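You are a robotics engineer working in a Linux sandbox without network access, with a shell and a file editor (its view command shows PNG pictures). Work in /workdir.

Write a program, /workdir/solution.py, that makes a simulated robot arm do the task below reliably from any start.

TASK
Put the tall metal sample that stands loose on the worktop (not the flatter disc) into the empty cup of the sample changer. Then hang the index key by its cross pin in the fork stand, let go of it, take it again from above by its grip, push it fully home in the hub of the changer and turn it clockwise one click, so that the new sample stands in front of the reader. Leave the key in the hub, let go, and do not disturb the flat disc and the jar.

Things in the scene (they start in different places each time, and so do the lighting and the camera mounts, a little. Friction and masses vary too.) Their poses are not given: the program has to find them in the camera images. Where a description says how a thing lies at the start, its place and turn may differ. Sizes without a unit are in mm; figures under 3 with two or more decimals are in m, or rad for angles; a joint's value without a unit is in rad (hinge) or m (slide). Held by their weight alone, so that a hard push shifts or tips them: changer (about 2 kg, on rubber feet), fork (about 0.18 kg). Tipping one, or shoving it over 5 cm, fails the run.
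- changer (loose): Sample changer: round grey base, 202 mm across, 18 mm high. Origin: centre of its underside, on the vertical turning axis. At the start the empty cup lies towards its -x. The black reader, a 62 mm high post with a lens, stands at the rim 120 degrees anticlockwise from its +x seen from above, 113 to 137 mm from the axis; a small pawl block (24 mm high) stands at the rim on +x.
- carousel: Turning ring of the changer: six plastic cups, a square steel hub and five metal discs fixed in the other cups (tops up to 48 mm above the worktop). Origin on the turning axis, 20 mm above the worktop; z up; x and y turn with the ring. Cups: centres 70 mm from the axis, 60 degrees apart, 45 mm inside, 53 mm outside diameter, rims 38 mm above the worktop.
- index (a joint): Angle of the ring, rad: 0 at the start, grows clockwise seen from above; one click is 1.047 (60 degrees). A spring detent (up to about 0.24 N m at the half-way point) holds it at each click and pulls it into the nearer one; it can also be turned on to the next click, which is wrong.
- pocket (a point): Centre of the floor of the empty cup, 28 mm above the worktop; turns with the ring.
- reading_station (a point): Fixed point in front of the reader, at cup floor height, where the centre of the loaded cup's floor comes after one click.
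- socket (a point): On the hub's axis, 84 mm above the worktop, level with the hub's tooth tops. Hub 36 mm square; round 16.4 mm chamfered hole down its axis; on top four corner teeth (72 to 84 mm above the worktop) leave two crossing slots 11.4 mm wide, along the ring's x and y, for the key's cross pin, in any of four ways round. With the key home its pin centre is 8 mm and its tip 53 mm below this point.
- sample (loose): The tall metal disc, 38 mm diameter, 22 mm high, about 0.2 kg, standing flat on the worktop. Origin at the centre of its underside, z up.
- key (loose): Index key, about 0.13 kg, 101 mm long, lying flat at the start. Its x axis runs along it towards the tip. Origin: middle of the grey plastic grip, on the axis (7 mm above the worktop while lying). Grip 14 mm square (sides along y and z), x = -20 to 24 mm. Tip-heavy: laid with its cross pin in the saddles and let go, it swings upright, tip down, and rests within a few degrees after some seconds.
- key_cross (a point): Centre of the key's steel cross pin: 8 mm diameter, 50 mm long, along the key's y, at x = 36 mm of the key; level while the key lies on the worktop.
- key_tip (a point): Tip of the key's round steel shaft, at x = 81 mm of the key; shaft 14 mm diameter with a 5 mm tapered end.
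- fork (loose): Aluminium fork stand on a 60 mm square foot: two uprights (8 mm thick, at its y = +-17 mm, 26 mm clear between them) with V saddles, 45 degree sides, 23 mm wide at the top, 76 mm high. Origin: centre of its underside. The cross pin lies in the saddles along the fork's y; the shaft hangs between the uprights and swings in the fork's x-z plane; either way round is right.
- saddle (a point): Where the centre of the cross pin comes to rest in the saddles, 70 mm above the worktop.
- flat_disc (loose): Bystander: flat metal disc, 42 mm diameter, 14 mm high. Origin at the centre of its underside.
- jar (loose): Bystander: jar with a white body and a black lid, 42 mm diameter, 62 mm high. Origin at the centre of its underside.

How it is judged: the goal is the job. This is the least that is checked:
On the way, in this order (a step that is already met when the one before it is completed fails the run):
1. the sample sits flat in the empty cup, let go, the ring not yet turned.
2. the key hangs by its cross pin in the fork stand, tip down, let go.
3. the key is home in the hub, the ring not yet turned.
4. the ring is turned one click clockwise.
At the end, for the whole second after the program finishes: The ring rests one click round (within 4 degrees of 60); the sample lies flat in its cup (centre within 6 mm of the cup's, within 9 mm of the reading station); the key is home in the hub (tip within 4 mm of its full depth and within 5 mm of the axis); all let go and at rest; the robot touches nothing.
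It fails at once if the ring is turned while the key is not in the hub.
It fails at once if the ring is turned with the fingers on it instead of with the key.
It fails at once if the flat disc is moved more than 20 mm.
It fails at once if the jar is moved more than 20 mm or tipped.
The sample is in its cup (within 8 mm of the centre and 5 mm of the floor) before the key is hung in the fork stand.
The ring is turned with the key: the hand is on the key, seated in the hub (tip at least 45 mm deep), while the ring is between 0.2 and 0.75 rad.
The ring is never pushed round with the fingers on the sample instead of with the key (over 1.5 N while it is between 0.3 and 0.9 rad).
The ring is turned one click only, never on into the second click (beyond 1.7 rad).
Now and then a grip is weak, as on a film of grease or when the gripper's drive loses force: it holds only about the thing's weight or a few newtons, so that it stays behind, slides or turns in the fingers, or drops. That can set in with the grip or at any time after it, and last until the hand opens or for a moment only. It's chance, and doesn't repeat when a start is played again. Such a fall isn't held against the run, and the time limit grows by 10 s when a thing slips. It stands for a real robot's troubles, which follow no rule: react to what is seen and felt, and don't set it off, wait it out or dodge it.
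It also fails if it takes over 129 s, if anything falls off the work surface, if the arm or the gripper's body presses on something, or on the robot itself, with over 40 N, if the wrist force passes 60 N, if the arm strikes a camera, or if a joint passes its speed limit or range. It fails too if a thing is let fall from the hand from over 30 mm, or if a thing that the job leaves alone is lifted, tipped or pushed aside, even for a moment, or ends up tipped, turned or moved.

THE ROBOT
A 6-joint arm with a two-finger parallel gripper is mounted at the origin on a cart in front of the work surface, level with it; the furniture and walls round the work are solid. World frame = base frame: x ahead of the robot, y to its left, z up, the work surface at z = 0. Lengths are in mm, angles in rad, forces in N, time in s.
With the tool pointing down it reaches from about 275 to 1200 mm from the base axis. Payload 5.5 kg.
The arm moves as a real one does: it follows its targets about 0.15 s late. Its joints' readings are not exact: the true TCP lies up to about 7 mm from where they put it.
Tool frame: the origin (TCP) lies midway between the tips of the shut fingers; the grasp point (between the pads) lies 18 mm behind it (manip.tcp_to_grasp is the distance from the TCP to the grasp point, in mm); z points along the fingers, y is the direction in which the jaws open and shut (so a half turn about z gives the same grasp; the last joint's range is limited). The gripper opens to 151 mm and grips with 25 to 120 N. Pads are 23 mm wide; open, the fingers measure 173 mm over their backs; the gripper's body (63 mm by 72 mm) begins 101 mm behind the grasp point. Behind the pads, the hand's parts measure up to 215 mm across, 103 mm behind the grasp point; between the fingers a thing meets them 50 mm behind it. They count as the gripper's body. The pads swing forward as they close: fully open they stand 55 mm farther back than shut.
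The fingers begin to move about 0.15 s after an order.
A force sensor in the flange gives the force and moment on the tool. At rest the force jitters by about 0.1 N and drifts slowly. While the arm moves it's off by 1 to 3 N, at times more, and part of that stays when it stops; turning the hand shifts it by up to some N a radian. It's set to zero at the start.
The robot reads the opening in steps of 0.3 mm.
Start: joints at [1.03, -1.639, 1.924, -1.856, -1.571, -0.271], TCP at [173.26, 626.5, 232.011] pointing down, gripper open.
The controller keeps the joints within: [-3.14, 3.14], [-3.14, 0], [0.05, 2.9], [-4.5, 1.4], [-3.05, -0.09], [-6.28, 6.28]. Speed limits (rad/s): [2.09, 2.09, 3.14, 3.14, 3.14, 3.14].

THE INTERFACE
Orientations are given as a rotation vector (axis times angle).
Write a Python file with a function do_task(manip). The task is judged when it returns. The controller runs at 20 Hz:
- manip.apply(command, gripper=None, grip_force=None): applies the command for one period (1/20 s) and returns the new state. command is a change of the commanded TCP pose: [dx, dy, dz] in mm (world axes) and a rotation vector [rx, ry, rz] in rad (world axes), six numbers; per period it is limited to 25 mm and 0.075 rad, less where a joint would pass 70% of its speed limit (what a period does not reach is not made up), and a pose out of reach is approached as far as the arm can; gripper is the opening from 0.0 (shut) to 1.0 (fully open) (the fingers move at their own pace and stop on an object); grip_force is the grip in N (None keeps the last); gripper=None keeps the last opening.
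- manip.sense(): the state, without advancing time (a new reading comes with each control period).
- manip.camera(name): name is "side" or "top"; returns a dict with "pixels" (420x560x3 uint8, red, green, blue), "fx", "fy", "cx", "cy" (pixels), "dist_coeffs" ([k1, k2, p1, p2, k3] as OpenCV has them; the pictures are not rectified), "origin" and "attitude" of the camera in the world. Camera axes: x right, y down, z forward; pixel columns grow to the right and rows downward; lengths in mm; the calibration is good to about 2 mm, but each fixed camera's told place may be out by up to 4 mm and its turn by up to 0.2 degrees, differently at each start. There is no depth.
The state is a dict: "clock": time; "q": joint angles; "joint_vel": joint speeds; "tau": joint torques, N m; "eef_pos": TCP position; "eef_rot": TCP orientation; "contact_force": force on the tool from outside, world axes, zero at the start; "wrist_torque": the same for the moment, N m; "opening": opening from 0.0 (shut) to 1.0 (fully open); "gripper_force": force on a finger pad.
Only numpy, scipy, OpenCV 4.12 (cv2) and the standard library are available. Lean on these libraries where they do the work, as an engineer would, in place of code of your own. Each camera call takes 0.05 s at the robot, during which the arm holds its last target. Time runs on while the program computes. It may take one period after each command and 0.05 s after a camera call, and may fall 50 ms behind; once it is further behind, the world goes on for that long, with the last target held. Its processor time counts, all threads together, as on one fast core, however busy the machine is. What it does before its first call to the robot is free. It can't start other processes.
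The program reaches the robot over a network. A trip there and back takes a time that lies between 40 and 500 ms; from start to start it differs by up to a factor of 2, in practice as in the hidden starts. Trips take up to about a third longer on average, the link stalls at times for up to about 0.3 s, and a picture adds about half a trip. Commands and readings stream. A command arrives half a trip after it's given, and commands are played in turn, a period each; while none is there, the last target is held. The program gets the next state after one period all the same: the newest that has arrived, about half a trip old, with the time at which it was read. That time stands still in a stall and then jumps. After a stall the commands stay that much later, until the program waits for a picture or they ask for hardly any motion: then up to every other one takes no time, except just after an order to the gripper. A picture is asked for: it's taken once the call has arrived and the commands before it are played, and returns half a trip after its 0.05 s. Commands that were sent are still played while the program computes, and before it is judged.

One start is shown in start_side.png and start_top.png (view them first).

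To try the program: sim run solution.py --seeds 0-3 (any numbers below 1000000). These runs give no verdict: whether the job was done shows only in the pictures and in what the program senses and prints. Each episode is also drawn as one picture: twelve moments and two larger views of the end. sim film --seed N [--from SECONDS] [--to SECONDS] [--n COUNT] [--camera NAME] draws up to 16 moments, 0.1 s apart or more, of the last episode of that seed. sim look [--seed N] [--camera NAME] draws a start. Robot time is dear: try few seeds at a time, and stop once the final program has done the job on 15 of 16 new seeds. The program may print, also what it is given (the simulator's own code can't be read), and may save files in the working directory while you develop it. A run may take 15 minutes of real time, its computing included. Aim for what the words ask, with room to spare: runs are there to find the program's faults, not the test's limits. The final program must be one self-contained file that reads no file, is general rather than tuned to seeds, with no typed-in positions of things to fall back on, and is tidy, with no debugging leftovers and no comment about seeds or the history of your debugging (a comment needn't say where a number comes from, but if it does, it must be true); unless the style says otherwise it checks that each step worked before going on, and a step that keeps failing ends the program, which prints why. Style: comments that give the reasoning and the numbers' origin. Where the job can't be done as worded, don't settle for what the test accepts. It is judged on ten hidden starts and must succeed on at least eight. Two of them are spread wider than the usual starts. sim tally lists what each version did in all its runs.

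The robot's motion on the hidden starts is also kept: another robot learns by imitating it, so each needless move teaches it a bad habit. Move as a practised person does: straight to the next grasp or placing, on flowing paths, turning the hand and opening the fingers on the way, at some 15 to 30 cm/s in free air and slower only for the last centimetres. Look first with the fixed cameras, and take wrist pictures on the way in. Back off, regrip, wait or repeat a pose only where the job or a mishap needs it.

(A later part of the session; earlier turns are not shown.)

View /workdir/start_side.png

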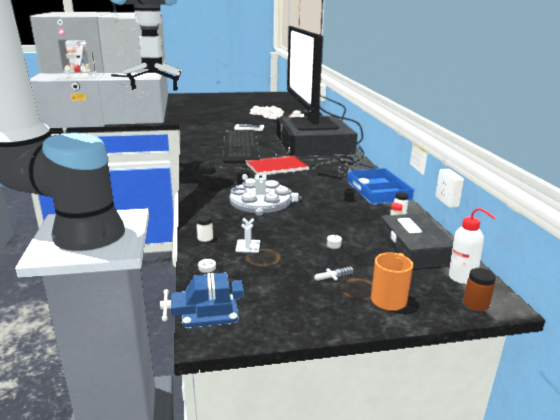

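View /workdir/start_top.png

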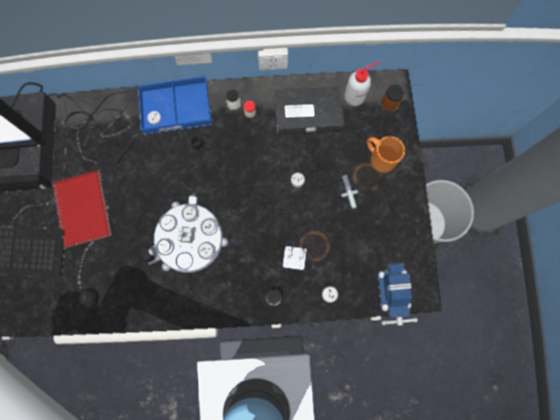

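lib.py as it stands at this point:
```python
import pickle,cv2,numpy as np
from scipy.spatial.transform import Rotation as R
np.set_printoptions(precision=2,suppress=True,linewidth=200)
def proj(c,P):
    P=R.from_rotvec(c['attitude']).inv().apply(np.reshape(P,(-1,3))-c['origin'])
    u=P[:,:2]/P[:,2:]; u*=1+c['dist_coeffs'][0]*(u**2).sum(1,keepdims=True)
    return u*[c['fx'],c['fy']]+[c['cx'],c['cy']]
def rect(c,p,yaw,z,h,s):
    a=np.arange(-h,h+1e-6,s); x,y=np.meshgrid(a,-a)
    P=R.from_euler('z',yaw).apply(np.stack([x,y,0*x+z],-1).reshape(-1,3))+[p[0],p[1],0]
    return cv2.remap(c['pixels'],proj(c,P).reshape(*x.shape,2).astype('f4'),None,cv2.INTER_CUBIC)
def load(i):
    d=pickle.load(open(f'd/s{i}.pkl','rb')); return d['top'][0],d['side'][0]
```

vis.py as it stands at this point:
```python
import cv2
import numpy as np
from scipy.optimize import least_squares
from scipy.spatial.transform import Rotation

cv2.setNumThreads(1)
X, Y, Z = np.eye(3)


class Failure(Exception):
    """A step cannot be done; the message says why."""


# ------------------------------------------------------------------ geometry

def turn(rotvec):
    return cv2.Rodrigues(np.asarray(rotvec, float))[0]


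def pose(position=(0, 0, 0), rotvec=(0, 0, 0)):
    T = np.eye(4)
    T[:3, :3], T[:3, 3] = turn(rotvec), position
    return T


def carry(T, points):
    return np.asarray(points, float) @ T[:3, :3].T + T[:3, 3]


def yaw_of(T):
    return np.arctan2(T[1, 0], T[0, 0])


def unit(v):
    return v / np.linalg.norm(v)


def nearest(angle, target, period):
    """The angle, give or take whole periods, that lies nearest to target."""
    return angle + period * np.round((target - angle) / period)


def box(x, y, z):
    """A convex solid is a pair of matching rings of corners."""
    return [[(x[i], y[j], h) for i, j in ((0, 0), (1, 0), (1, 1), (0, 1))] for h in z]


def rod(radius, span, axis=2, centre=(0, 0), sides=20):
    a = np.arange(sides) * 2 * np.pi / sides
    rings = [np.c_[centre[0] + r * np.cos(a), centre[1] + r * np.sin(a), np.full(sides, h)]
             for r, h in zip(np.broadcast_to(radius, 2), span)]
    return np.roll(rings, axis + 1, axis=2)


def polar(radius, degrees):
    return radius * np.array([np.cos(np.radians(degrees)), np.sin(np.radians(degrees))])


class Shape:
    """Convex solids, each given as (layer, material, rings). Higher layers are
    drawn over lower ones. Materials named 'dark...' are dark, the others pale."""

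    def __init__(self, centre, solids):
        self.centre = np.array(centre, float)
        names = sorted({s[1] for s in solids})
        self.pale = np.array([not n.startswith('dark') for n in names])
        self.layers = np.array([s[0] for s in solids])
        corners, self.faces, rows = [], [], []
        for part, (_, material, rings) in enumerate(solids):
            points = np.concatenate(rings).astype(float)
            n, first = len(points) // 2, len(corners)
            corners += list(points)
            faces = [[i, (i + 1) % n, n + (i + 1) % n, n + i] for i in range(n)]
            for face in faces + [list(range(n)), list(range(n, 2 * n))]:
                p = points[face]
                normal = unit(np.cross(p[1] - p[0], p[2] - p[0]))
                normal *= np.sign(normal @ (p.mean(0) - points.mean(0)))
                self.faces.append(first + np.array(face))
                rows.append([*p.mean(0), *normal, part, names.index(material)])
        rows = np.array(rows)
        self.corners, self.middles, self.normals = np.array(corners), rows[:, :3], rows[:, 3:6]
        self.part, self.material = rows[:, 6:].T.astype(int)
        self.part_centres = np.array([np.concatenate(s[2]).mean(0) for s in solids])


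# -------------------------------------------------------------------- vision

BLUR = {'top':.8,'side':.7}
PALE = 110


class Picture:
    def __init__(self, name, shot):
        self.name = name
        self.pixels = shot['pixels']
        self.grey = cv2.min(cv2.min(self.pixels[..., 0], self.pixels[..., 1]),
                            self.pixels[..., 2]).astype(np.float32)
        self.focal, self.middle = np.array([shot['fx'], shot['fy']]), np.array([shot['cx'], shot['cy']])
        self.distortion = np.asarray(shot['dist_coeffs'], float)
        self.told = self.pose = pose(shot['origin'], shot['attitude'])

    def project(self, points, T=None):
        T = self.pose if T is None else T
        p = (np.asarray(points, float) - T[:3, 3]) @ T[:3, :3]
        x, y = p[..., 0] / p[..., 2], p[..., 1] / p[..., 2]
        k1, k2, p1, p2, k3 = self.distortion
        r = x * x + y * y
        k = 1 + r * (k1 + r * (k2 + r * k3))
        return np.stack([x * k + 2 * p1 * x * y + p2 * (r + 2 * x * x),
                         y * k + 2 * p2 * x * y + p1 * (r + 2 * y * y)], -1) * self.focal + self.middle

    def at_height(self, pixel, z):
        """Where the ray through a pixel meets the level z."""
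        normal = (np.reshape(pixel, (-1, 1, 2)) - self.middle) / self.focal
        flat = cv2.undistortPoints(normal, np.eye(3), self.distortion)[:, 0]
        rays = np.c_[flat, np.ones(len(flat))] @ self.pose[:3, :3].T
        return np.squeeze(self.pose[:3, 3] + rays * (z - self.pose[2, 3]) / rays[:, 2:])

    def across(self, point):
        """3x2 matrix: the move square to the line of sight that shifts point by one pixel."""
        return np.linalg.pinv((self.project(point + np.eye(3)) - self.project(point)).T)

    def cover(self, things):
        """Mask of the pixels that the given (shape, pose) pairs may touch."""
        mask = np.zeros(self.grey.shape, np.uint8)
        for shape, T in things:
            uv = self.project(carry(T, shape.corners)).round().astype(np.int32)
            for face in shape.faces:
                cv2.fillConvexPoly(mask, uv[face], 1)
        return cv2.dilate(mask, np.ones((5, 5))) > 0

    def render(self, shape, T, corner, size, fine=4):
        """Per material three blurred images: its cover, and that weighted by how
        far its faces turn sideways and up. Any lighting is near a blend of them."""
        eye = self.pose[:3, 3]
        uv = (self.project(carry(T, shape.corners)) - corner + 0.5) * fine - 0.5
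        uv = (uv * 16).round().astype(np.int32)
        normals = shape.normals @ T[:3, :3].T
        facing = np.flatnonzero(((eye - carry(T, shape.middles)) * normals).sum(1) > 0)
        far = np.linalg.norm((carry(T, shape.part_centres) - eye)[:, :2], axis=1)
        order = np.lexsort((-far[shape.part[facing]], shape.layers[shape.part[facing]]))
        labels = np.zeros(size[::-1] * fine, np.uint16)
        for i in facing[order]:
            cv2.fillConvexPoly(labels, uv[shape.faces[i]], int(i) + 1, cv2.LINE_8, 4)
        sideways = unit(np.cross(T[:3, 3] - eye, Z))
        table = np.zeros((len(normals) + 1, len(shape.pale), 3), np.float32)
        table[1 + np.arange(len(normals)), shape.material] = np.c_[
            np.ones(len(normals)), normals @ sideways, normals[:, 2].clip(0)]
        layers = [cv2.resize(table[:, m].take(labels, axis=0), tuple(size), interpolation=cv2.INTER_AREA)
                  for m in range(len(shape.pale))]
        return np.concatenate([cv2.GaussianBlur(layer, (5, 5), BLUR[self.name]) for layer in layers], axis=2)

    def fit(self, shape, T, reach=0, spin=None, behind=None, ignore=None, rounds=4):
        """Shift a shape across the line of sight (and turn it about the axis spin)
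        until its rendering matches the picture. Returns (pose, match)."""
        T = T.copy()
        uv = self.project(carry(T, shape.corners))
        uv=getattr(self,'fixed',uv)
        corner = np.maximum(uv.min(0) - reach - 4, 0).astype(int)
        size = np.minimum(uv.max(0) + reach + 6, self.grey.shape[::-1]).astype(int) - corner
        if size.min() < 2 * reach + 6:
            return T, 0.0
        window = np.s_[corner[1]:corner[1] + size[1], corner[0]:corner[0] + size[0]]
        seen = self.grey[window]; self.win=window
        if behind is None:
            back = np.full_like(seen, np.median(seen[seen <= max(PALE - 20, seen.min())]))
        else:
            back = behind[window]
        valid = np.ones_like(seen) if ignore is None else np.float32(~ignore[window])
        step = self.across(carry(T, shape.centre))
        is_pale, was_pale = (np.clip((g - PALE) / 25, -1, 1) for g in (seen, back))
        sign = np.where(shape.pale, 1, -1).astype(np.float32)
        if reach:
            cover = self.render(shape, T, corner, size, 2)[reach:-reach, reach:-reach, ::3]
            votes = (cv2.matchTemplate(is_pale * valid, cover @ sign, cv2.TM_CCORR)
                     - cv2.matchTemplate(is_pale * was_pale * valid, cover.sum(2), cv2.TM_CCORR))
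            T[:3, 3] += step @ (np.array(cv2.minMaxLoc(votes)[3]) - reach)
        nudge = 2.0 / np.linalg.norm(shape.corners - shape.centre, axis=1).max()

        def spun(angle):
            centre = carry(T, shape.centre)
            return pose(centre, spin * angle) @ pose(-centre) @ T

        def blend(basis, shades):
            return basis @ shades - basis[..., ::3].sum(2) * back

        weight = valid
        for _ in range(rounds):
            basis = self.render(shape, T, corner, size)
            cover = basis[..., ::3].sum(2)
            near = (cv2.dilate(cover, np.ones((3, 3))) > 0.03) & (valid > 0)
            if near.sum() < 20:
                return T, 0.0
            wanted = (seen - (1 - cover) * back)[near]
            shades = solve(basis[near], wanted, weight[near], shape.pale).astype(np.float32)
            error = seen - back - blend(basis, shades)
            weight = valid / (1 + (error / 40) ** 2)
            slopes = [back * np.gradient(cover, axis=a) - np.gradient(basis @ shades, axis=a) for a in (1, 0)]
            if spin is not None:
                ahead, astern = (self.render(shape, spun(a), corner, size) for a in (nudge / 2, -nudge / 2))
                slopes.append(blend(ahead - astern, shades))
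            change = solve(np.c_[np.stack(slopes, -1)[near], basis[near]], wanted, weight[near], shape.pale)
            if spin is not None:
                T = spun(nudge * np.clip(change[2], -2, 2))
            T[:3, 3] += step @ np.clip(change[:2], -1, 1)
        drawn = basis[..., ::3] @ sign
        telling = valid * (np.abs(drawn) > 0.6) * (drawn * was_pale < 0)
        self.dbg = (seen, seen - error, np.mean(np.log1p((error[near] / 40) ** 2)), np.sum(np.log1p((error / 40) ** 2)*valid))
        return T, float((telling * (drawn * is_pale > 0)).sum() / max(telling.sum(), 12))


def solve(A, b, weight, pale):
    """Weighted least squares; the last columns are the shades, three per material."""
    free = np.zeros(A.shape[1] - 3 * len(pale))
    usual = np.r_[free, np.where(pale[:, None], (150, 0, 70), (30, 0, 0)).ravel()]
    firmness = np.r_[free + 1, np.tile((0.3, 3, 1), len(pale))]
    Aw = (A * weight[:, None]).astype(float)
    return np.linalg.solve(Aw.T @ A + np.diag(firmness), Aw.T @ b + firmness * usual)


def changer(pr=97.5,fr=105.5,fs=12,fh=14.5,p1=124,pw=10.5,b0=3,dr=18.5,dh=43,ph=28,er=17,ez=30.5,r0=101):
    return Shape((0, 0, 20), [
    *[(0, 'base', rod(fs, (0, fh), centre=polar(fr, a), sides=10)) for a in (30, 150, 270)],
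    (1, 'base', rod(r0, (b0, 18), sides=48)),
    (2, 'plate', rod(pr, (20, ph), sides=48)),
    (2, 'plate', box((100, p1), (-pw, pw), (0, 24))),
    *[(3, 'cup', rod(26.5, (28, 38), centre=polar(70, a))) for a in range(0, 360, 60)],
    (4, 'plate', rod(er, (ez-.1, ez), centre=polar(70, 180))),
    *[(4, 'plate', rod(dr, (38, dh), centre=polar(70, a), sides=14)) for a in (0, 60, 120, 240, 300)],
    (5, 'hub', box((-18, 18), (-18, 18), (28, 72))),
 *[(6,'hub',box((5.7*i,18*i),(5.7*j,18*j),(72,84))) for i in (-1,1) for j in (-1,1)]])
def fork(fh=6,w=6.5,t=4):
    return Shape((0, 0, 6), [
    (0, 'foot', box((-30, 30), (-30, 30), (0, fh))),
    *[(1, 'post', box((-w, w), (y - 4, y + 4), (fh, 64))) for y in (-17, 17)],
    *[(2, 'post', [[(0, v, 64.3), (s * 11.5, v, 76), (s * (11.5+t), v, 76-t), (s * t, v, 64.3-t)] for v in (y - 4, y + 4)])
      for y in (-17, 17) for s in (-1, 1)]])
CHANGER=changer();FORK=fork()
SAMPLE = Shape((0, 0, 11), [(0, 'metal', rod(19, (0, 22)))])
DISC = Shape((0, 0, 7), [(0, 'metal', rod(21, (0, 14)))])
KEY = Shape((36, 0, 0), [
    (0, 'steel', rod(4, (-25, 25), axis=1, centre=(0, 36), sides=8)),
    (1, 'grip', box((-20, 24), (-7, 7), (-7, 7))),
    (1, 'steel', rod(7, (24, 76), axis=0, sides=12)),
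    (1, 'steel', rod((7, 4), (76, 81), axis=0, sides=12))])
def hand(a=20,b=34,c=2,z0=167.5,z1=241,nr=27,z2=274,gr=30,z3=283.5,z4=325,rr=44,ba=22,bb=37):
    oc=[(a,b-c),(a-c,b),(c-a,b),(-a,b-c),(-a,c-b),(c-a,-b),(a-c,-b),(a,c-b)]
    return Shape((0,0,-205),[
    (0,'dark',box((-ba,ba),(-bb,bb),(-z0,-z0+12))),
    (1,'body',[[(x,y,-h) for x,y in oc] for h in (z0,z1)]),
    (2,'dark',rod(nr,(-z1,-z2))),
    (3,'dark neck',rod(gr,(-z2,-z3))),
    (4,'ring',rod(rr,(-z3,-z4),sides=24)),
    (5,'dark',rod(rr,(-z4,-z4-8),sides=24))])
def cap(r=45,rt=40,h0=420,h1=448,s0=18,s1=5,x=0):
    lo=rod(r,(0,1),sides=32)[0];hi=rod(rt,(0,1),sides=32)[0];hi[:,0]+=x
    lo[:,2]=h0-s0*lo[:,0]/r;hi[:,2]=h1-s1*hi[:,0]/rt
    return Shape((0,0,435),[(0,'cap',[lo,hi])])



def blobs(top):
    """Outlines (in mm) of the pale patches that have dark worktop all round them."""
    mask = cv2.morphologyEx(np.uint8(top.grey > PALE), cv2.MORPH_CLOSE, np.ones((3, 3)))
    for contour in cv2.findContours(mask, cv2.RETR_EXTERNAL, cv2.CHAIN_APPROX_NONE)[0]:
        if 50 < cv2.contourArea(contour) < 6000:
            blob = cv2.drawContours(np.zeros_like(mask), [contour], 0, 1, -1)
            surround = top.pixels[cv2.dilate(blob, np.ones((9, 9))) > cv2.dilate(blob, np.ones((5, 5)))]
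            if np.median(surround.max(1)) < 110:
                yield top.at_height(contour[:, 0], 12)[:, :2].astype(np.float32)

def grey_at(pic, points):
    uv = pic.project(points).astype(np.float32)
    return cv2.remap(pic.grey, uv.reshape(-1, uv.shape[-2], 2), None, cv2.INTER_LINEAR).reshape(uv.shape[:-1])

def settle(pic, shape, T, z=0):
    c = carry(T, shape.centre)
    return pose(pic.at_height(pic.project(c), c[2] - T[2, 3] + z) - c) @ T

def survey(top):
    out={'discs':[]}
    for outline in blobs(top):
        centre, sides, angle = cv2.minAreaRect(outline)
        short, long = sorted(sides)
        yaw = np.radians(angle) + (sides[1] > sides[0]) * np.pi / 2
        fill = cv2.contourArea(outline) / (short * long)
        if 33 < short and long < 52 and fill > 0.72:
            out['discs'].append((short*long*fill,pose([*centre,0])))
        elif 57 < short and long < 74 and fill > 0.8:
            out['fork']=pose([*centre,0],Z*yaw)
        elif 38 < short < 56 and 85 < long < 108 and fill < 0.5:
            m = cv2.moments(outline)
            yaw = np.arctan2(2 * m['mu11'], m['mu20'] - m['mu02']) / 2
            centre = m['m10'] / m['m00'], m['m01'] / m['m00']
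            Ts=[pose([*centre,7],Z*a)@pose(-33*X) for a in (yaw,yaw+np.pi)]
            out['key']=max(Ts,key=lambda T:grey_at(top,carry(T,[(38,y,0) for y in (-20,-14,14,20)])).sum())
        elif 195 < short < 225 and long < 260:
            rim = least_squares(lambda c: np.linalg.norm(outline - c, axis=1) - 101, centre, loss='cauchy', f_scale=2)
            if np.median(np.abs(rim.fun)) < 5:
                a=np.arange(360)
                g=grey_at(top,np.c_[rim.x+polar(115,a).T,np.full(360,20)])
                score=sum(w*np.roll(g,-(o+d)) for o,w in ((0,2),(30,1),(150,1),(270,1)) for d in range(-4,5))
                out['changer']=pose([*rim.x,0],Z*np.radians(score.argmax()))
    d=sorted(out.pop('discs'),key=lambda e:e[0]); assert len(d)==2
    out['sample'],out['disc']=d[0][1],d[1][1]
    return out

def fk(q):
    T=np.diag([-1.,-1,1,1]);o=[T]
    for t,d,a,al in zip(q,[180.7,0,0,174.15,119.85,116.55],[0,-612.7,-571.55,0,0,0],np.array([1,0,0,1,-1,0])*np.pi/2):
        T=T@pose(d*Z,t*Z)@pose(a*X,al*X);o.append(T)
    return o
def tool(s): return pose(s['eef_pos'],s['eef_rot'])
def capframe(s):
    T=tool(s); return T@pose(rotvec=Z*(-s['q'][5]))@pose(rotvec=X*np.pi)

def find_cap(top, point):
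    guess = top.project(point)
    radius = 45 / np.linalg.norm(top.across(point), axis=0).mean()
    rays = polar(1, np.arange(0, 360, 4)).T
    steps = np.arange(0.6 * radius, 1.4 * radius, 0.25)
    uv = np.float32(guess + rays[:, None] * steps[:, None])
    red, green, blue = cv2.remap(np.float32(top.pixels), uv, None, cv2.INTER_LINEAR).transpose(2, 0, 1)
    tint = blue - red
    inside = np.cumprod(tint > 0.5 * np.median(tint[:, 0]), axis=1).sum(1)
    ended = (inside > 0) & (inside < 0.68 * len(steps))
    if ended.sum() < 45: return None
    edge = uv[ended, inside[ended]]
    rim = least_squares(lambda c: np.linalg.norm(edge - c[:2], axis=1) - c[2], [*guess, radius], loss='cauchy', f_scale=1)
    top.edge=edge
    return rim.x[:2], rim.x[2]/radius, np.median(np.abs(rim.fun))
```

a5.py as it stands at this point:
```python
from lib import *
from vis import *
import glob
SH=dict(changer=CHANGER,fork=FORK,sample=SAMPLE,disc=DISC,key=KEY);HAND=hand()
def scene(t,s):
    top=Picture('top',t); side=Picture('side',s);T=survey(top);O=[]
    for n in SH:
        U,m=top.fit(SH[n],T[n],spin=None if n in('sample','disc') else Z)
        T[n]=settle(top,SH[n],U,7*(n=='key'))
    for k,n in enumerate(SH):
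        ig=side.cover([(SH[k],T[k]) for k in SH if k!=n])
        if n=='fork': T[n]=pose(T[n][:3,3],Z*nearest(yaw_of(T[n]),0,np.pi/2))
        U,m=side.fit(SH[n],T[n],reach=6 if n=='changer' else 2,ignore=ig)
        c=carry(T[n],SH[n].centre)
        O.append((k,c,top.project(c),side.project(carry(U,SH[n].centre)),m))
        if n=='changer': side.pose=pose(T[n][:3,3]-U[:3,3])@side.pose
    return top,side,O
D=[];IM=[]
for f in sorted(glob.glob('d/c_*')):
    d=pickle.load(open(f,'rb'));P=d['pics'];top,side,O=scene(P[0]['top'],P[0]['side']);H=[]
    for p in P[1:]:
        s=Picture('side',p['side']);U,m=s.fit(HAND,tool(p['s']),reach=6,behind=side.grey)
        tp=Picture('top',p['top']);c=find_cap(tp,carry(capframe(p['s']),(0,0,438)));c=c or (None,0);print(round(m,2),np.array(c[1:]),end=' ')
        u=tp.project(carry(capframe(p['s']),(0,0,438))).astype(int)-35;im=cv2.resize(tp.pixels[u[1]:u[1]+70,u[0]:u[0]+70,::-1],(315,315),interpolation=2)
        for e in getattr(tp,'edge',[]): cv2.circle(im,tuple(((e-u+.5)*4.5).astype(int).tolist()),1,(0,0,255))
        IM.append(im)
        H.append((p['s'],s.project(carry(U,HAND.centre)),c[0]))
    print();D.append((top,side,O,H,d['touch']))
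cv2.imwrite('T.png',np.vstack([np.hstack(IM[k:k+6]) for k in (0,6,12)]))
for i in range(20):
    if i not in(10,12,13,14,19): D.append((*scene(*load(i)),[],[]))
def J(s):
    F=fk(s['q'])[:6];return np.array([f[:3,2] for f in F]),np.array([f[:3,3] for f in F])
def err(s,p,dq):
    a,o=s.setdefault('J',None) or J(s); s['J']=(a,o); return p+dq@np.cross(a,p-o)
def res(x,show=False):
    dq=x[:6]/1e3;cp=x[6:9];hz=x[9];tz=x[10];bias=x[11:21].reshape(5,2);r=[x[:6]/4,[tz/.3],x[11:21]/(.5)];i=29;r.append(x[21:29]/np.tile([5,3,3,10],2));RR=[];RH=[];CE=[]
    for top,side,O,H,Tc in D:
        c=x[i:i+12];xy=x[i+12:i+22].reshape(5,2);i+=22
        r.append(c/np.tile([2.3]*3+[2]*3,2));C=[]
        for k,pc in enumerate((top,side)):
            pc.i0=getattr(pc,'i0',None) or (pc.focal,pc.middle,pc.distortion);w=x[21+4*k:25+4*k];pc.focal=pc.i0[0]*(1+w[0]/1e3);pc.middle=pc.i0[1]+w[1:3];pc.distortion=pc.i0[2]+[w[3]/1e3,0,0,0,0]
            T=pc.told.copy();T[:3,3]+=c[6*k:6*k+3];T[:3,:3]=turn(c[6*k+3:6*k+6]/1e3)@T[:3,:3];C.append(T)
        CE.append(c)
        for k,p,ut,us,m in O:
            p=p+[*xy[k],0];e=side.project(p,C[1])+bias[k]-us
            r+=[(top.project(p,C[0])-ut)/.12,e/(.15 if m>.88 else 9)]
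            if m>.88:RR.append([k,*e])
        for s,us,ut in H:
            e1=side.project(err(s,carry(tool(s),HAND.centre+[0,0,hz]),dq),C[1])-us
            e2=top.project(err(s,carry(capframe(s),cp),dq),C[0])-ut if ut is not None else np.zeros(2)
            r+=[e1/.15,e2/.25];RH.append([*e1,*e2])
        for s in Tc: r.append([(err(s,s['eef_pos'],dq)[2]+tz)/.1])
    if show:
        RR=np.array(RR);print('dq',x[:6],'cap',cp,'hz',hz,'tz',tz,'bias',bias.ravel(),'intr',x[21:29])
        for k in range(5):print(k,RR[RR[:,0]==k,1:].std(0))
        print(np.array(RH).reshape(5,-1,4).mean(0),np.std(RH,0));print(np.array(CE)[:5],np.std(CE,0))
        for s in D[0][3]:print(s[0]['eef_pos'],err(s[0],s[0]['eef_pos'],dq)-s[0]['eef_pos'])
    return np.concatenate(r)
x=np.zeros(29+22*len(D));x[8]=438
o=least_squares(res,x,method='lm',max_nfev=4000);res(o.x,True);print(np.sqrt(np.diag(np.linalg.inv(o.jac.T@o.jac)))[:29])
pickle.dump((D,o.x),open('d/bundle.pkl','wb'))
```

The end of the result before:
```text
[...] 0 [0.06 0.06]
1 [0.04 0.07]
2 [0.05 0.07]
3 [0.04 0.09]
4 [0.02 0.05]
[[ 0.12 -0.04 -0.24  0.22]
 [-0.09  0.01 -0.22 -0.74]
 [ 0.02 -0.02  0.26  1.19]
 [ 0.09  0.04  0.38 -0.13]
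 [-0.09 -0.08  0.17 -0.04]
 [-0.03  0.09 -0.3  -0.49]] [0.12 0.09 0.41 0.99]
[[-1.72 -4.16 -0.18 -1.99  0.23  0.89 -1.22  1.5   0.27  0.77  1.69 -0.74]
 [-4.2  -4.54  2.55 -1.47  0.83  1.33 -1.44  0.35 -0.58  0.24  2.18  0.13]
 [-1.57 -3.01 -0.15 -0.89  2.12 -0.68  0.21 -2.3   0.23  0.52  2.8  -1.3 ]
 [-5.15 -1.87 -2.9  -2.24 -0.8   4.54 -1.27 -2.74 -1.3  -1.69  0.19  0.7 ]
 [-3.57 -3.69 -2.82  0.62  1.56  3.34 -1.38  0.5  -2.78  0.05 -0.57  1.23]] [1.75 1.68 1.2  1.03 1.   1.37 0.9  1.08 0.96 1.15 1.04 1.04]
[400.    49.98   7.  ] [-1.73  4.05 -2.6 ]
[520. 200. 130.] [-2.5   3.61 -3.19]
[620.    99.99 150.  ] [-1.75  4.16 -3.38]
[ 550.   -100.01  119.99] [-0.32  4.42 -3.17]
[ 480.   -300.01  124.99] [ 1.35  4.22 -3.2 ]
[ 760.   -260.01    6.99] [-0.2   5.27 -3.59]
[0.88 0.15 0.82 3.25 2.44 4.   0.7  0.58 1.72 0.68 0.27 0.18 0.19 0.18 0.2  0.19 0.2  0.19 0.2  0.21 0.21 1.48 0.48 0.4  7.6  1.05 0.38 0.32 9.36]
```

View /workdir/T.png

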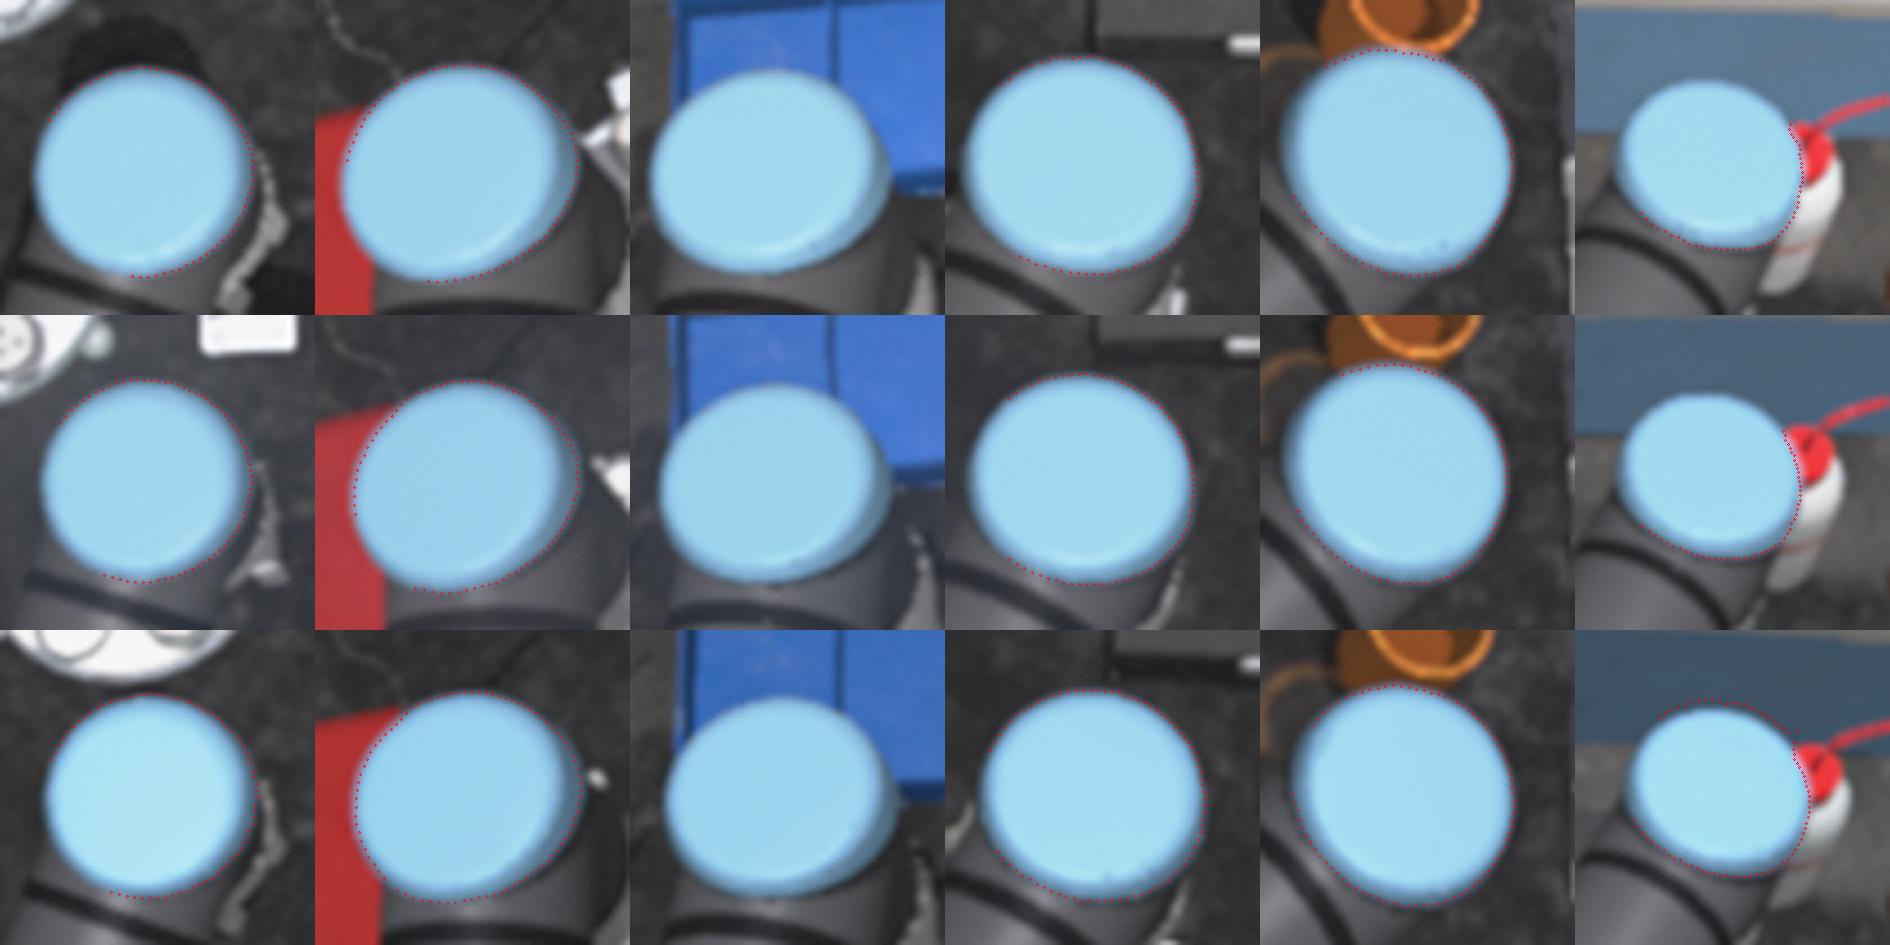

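```bash
cd /workdir; python3 - <<'E'
s=open('vis.py').read()
s=s[:s.index('def find_cap')]+'''
def capmodel(r=45,rt=42,h0=425,h1=449,s0=20,s1=5,x=0,x0=0,e0=1,e1=1):
    a=np.arange(36)*10;c,s=polar(1,a)
    return np.r_[np.c_[x0+r*c*e0,r*s,h0-s0*c],np.c_[x+rt*c*e1,rt*s,h1-s1*c]]
def cap_outline(top,points):
    uv=top.project(points)
    hull = uv[cv2.convexHull(np.float32(uv), returnPoints=False)[:, 0]]
    sides = np.roll(hull, -1, axis=0) - hull
    normals = sides[:, ::-1] * (1, -1) / np.linalg.norm(sides, axis=1, keepdims=True)
    return hull + sides / 2, normals
def find_cap(top, points):
    outline, normals = cap_outline(top,points)
    steps = np.arange(-7, 7.1, 0.25)
    shift=np.zeros(2)
    tint = np.float32(top.pixels[..., 2]) - top.pixels[..., 0]
    for _ in range(2):
        profile = cv2.remap(tint, np.float32((outline+shift)[:, None] + normals[:, None] * steps[:, None]), None, cv2.INTER_LINEAR)
        fall = cv2.GaussianBlur(profile[:, :-1] - profile[:, 1:], (7, 1), 0)
        offset = steps[fall.argmax(1)] + 0.125 + normals@shift
        clear = (profile[:, 0] > 40) & (profile[:, -1] < 25)
        if clear.sum()<15: return None
        o=least_squares(lambda d: normals[clear] @ d - offset[clear], shift, loss='cauchy', f_scale=0.5); shift=o.x
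    top.edge=(outline+normals*offset[:,None])[clear];top.nrm=normals[clear]
    return shift, clear.mean(), np.median(np.abs(o.fun))
'''
open('vis.py','w').write(s)
E
cat > a6.py <<'E'
from lib import *
from vis import *
import glob
J=[(Picture('top',p['top']),capframe(p['s'])) for f in sorted(glob.glob('d/c_*')) for p in pickle.load(open(f,'rb'))['pics'][1:]]
# which way does the cap slant?
for rot in (0,90,180,270):
  x=np.array([45,42,425,449,20,5,0,0,1,1.]);x0=x.copy();Q=pose(rotvec=Z*np.radians(rot))
  for it in range(3):
    E=[]
    for t,T in J:
        r=find_cap(t,carry(T@Q,capmodel(*x)))
        if r:E.append((t,T@Q,t.edge,t.nrm))
    def res(x):
        o=[(x-x0)/[5,5,5,.5,10,5,.1,5,.1,.1]];M=capmodel(*x)
        for t,T,e,n in E:
            d=(e*n).sum(1)-(n@t.project(carry(T,M)).T).max(1);o.append((d-n@np.linalg.lstsq(n,d,rcond=None)[0])/.2)
        return np.concatenate(o)
    o=least_squares(res,x,loss='soft_l1',x_scale=[1]*8+[.02]*2);x=o.x
  print(rot,len(E),x.round(3).tolist(),np.median(abs(o.fun))*.2)
E
OMP_NUM_THREADS=1 python3 a6.py
```

```text
0 30 [47.067, 44.703, 431.21, 449.121, 21.279, 3.913, -0.003, 0.619, 0.995, 0.992] 0.1368753333029449
90 29 [41.502, 44.396, 451.319, 449.164, -11.587, 2.924, 0.014, -5.203, 1.039, 1.019] 0.2559844979190382
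180 29 [44.545, 46.785, 433.695, 448.91, 26.733, -9.767, -0.002, -10.744, 0.684, 0.972] 0.22848429209509186
270 30 [44.482, 41.391, 448.292, 449.192, -3.113, 10.631, -0.004, -4.329, 1.022, 1.063] 0.25092138004500786
```

```bash
cd /workdir; sed -i 's/r=45,rt=42,h0=425,h1=449,s0=20,s1=5,x=0,x0=0/r=47,rt=44.5,h0=431,h1=449,s0=21.3,s1=4,x=0,x0=0.6/' vis.py
python3 - <<'E'
s=open('a5.py').read()
s=s.replace("c=find_cap(tp,carry(capframe(p['s']),(0,0,438)))","c=find_cap(tp,carry(capframe(p['s']),capmodel()))").replace("HAND.centre)),c[0])","HAND.centre)),c[0]+tp.project(carry(capframe(p['s']),(0,0,440))))").replace("e2/.25","e2/.15")
open('a5.py','w').write(s)
E
OMP_NUM_THREADS=1 python3 a5.py
```

```text
1.0 [1.   0.17] 0.96 [1.  0.1] 0.87 [0.61 0.17] 0.98 [1.   0.14] 0.98 [1.   0.19] 0.97 [0.58 0.18] 
0.99 [1.   0.24] 0.91 [1.   0.11] 0.95 [0.61 0.1 ] 0.97 [1.   0.16] 0.99 [1.   0.17] 0.98 [0.62 0.19] 
0.97 [1.   0.14] 0.98 [1.   0.14] 0.97 [0.61 0.2 ] 0.98 [1.   0.11] 0.98 [1.   0.13] 0.97 [0.62 0.22] 
0.99 [1.  0.1] 0.85 [1.  0.1] 0.92 [0.61 0.16] 0.95 [1.   0.13] 0.99 [1.   0.14] 0.98 [0.65 0.15] 
1.0 [1.   0.12] 0.97 [1.   0.13] 0.95 [0.62 0.05] 0.97 [1.   0.13] 0.99 [1.   0.12] 0.99 [0.62 0.11] 
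dq [ 7.61  2.35  2.49  1.61 -4.4  -0.01] cap [ -1.76  -0.22 435.03] hz -7.177449577005958 tz 0.06592922791621997 bias [ 0.15 -0.18  0.1  -0.01 -0.28 -0.05 -0.17 -0.08  0.09 -0.06] intr [ 1.38 -0.57  0.17 -4.18 -0.96 -0.7  -0.23 -7.13]
0 [0.04 0.06]
1 [0.05 0.06]
2 [0.03 0.07]
3 [0.03 0.07]
4 [0.03 0.05]
[[ 0.06 -0.01 -0.    0.05]
 [-0.09 -0.03 -0.1  -0.06]
 [-0.   -0.04  0.13  0.07]
 [ 0.09  0.06 -0.02 -0.  ]
 [-0.04 -0.03  0.01 -0.04]
 [-0.02  0.03 -0.02  0.  ]] [0.1  0.06 0.11 0.08]
[[ 0.86 -3.75 -1.38  0.17 -0.02 -2.51 -0.32  1.3   1.29  0.62  1.37 -1.24]
 [-1.59 -2.33  2.15 -1.1   0.75 -1.89 -1.06  0.1   0.57 -0.05  1.78 -0.76]
 [ 1.19 -0.96  1.04 -0.44  1.71  2.71  2.01 -1.39 -0.28  1.02  0.79 -1.03]
 [-1.12  1.88  0.34 -1.55 -0.08  1.28 -0.15 -1.79 -1.42 -1.18 -0.59  0.24]
 [ 0.75 -1.63 -1.65  1.92  2.48  1.19  0.12  1.03 -2.73  0.43 -1.26  1.04]] [0.93 1.29 0.92 0.97 1.07 1.28 0.91 0.89 0.99 1.13 0.86 1.08]
[400.    49.98   7.  ] [-3.71  2.3  -2.47]
[520. 200. 130.] [-3.83  2.08 -3.01]
[620.    99.99 150.  ] [-3.27  3.25 -3.19]
[ 550.   -100.01  119.99] [-2.23  3.81 -3.  ]
[ 480.   -300.01  124.99] [-0.62  4.38 -3.02]
[ 760.   -260.01    6.99] [-1.43  5.8  -3.46]
[0.76 0.15 0.81 3.12 2.21 4.   0.53 0.37 1.49 0.66 0.27 0.16 0.19 0.17 0.19 0.17 0.2  0.18 0.2  0.2  0.21 1.38 0.44 0.39 6.35 1.04 0.38 0.32 9.35]
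```

```bash
cd /workdir; cat > a7.py <<'E'
from lib import *
from vis import *
import scipy.sparse as sp
D,_=pickle.load(open('d/bundle.pkl','rb'))
for d in D:
    for p in d[:2]: p.focal,p.middle,p.distortion=p.i0;p.pose=p.told
def G(p,P): return (p.project(P+np.eye(3))-p.project(P)).T
def camrows(p,P): g=G(p,P);return -np.c_[g,g@np.cross(np.eye(3),P-p.told[:3,3]).T/1e3]
def Jv(s,P): F=fk(s['q'])[:6];return np.array([np.cross(f[:3,2],P-f[:3,3]) for f in F]).T/1e3
def build(D,hs=lambda H:H,touch=True):
    NS=6+3+1+5+10+4;n=NS+22*len(D);A=[];b=[]
    def add(parts,v,sg):
        r=np.zeros((len(v),n))
        for i,M in parts: r[:,i:i+M.shape[1]]+=M
        A.append(r/sg);b.append(np.array(v)/sg)
    I2=np.eye(2)
    for j,(top,side,O,H,Tc) in enumerate(D):
        i=NS+22*j
        for k,p,ut,us,m in O:
            add([(i,camrows(top,p)),(i+12+2*k,G(top,p)[:,:2]),(10+k,G(top,p)[:,2:]),(25,I2)],ut-top.project(p),.12)
            if m>.88:add([(i+6,camrows(side,p)),(i+12+2*k,G(side,p)[:,:2]),(15+2*k,I2),(27,I2)],us-side.project(p),.12)
        for s,us,ut in hs(H):
            p=carry(tool(s),(0,0,-205));g=G(side,p);add([(i+6,camrows(side,p)),(0,g@Jv(s,p)),(9,g[:,2:]),(27,I2)],us-side.project(p),.12)
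            T=capframe(s);p=carry(T,(0,0,440));g=G(top,p);add([(i,camrows(top,p)),(0,g@Jv(s,p)),(6,g@T[:3,:3]),(25,I2)],ut-top.project(p),.12)
        for s in Tc*touch: add([(0,Jv(s,s['eef_pos'])[2:])],[-s['eef_pos'][2]-.05],.1)
    return np.vstack(A),np.concatenate(b)
def sol(A,b,mu,sg):
    H=A.T@A+np.diag(1/sg**2);x=np.linalg.solve(H,A.T@b+mu/sg**2);return x,np.sqrt(np.diag(np.linalg.inv(H)))
A,b=build(D);per=[1.6]*3+[1.3]*3
for dz,bs in((1e-3,1e-3),(1e-3,.3),(4,1e-3),(4,.1)):
    sg=np.r_[[4]*6,3,.3,8,10,[dz]*5,[bs]*10,[.5]*4,np.tile(np.r_[per,per,[100]*10],len(D))]
    x,sd=sol(A,b,0*sg,sg);print('chi',((A@x-b)**2).sum().round(),len(b),'dq',x[:6],'cap',x[6:9],'hz',x[9].round(2),'dz',x[10:15],'bias',x[15:25],'c',x[25:29])
print(sd[:29])
# one look only, with and without the arm's calibration
for name,m0,s0 in(('known',x[:6],.7),('known 2',x[:6],2),('unknown',0*x[:6],4),('wrong',0*x[:6],1.5)):
  E=[]
  for j in range(5):
    A1,b1=build(D[j:j+1],lambda H:H[1:2],False)
    y,_=sol(A1,b1,np.r_[m0,x[6:29],np.zeros(22)],np.r_[[s0]*6,[1e-3]*23,per,per,[100]*10]);t=np.r_[x[:29],x[29+22*j:51+22*j]]
    for k,h in((0,1),(1,3),(4,4)):
        s=D[j][3][h][0];d=y-t;E.append(np.r_[d[41+2*k:43+2*k],0]-Jv(s,s['eef_pos'])@d[:6])
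  print(name,np.sqrt((np.array(E).reshape(5,3,3)**2).mean(0)).ravel())
E
python3 a7.py
```

```text
chi 184.0 490 dq [ 7.57  2.29  2.44  1.99 -2.01 -0.02] cap [-1.94 -0.14 -4.06] hz 6.72 dz [-0. -0.  0.  0. -0.] bias [ 0. -0.  0.  0. -0.  0. -0. -0.  0. -0.] c [-0.23 -0.21 -0.14 -0.24]
chi 119.0 490 dq [ 7.88  2.3   2.53  1.5  -4.07 -0.04] cap [-1.84 -0.14 -4.12] hz 7.08 dz [-0. -0.  0.  0. -0.] bias [ 0.1  -0.14  0.08  0.02 -0.32 -0.02 -0.19 -0.05  0.04 -0.03] c [-0.18  0.1  -0.49 -0.08]
chi 121.0 490 dq [ 7.82  2.31  2.56  1.36 -4.02 -0.03] cap [-1.88 -0.14 -3.93] hz 6.99 dz [-2.56 -1.89  4.18  3.34 -0.16] bias [-0. -0.  0.  0. -0.  0.  0. -0.  0. -0.] c [-0.39  0.05 -0.49 -0.22]
chi 115.0 490 dq [ 7.8   2.31  2.53  1.5  -3.84 -0.03] cap [-1.89 -0.14 -3.93] hz 6.98 dz [-2.18 -1.56  3.05  3.63 -0.17] bias [-0.01 -0.03  0.02  0.04 -0.1  -0.01  0.03 -0.02  0.01 -0.03] c [-0.37  0.04 -0.46 -0.21]
[0.51 0.15 0.58 2.54 1.58 4.   0.44 0.21 0.75 0.27 1.92 1.8  1.42 1.49 1.57 0.08 0.06 0.08 0.05 0.08 0.06 0.08 0.06 0.09 0.07 0.25 0.22 0.22 0.18]
known [0.43 0.75 0.18 0.49 0.91 0.18 0.59 0.99 0.18]
known 2 [0.45 0.81 0.34 0.5  1.04 0.33 0.62 1.14 0.34]
unknown [0.6  1.16 0.46 0.77 1.1  0.46 0.94 1.22 0.46]
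wrong [0.54 1.14 0.32 0.65 0.9  0.32 1.11 1.   0.32]
```

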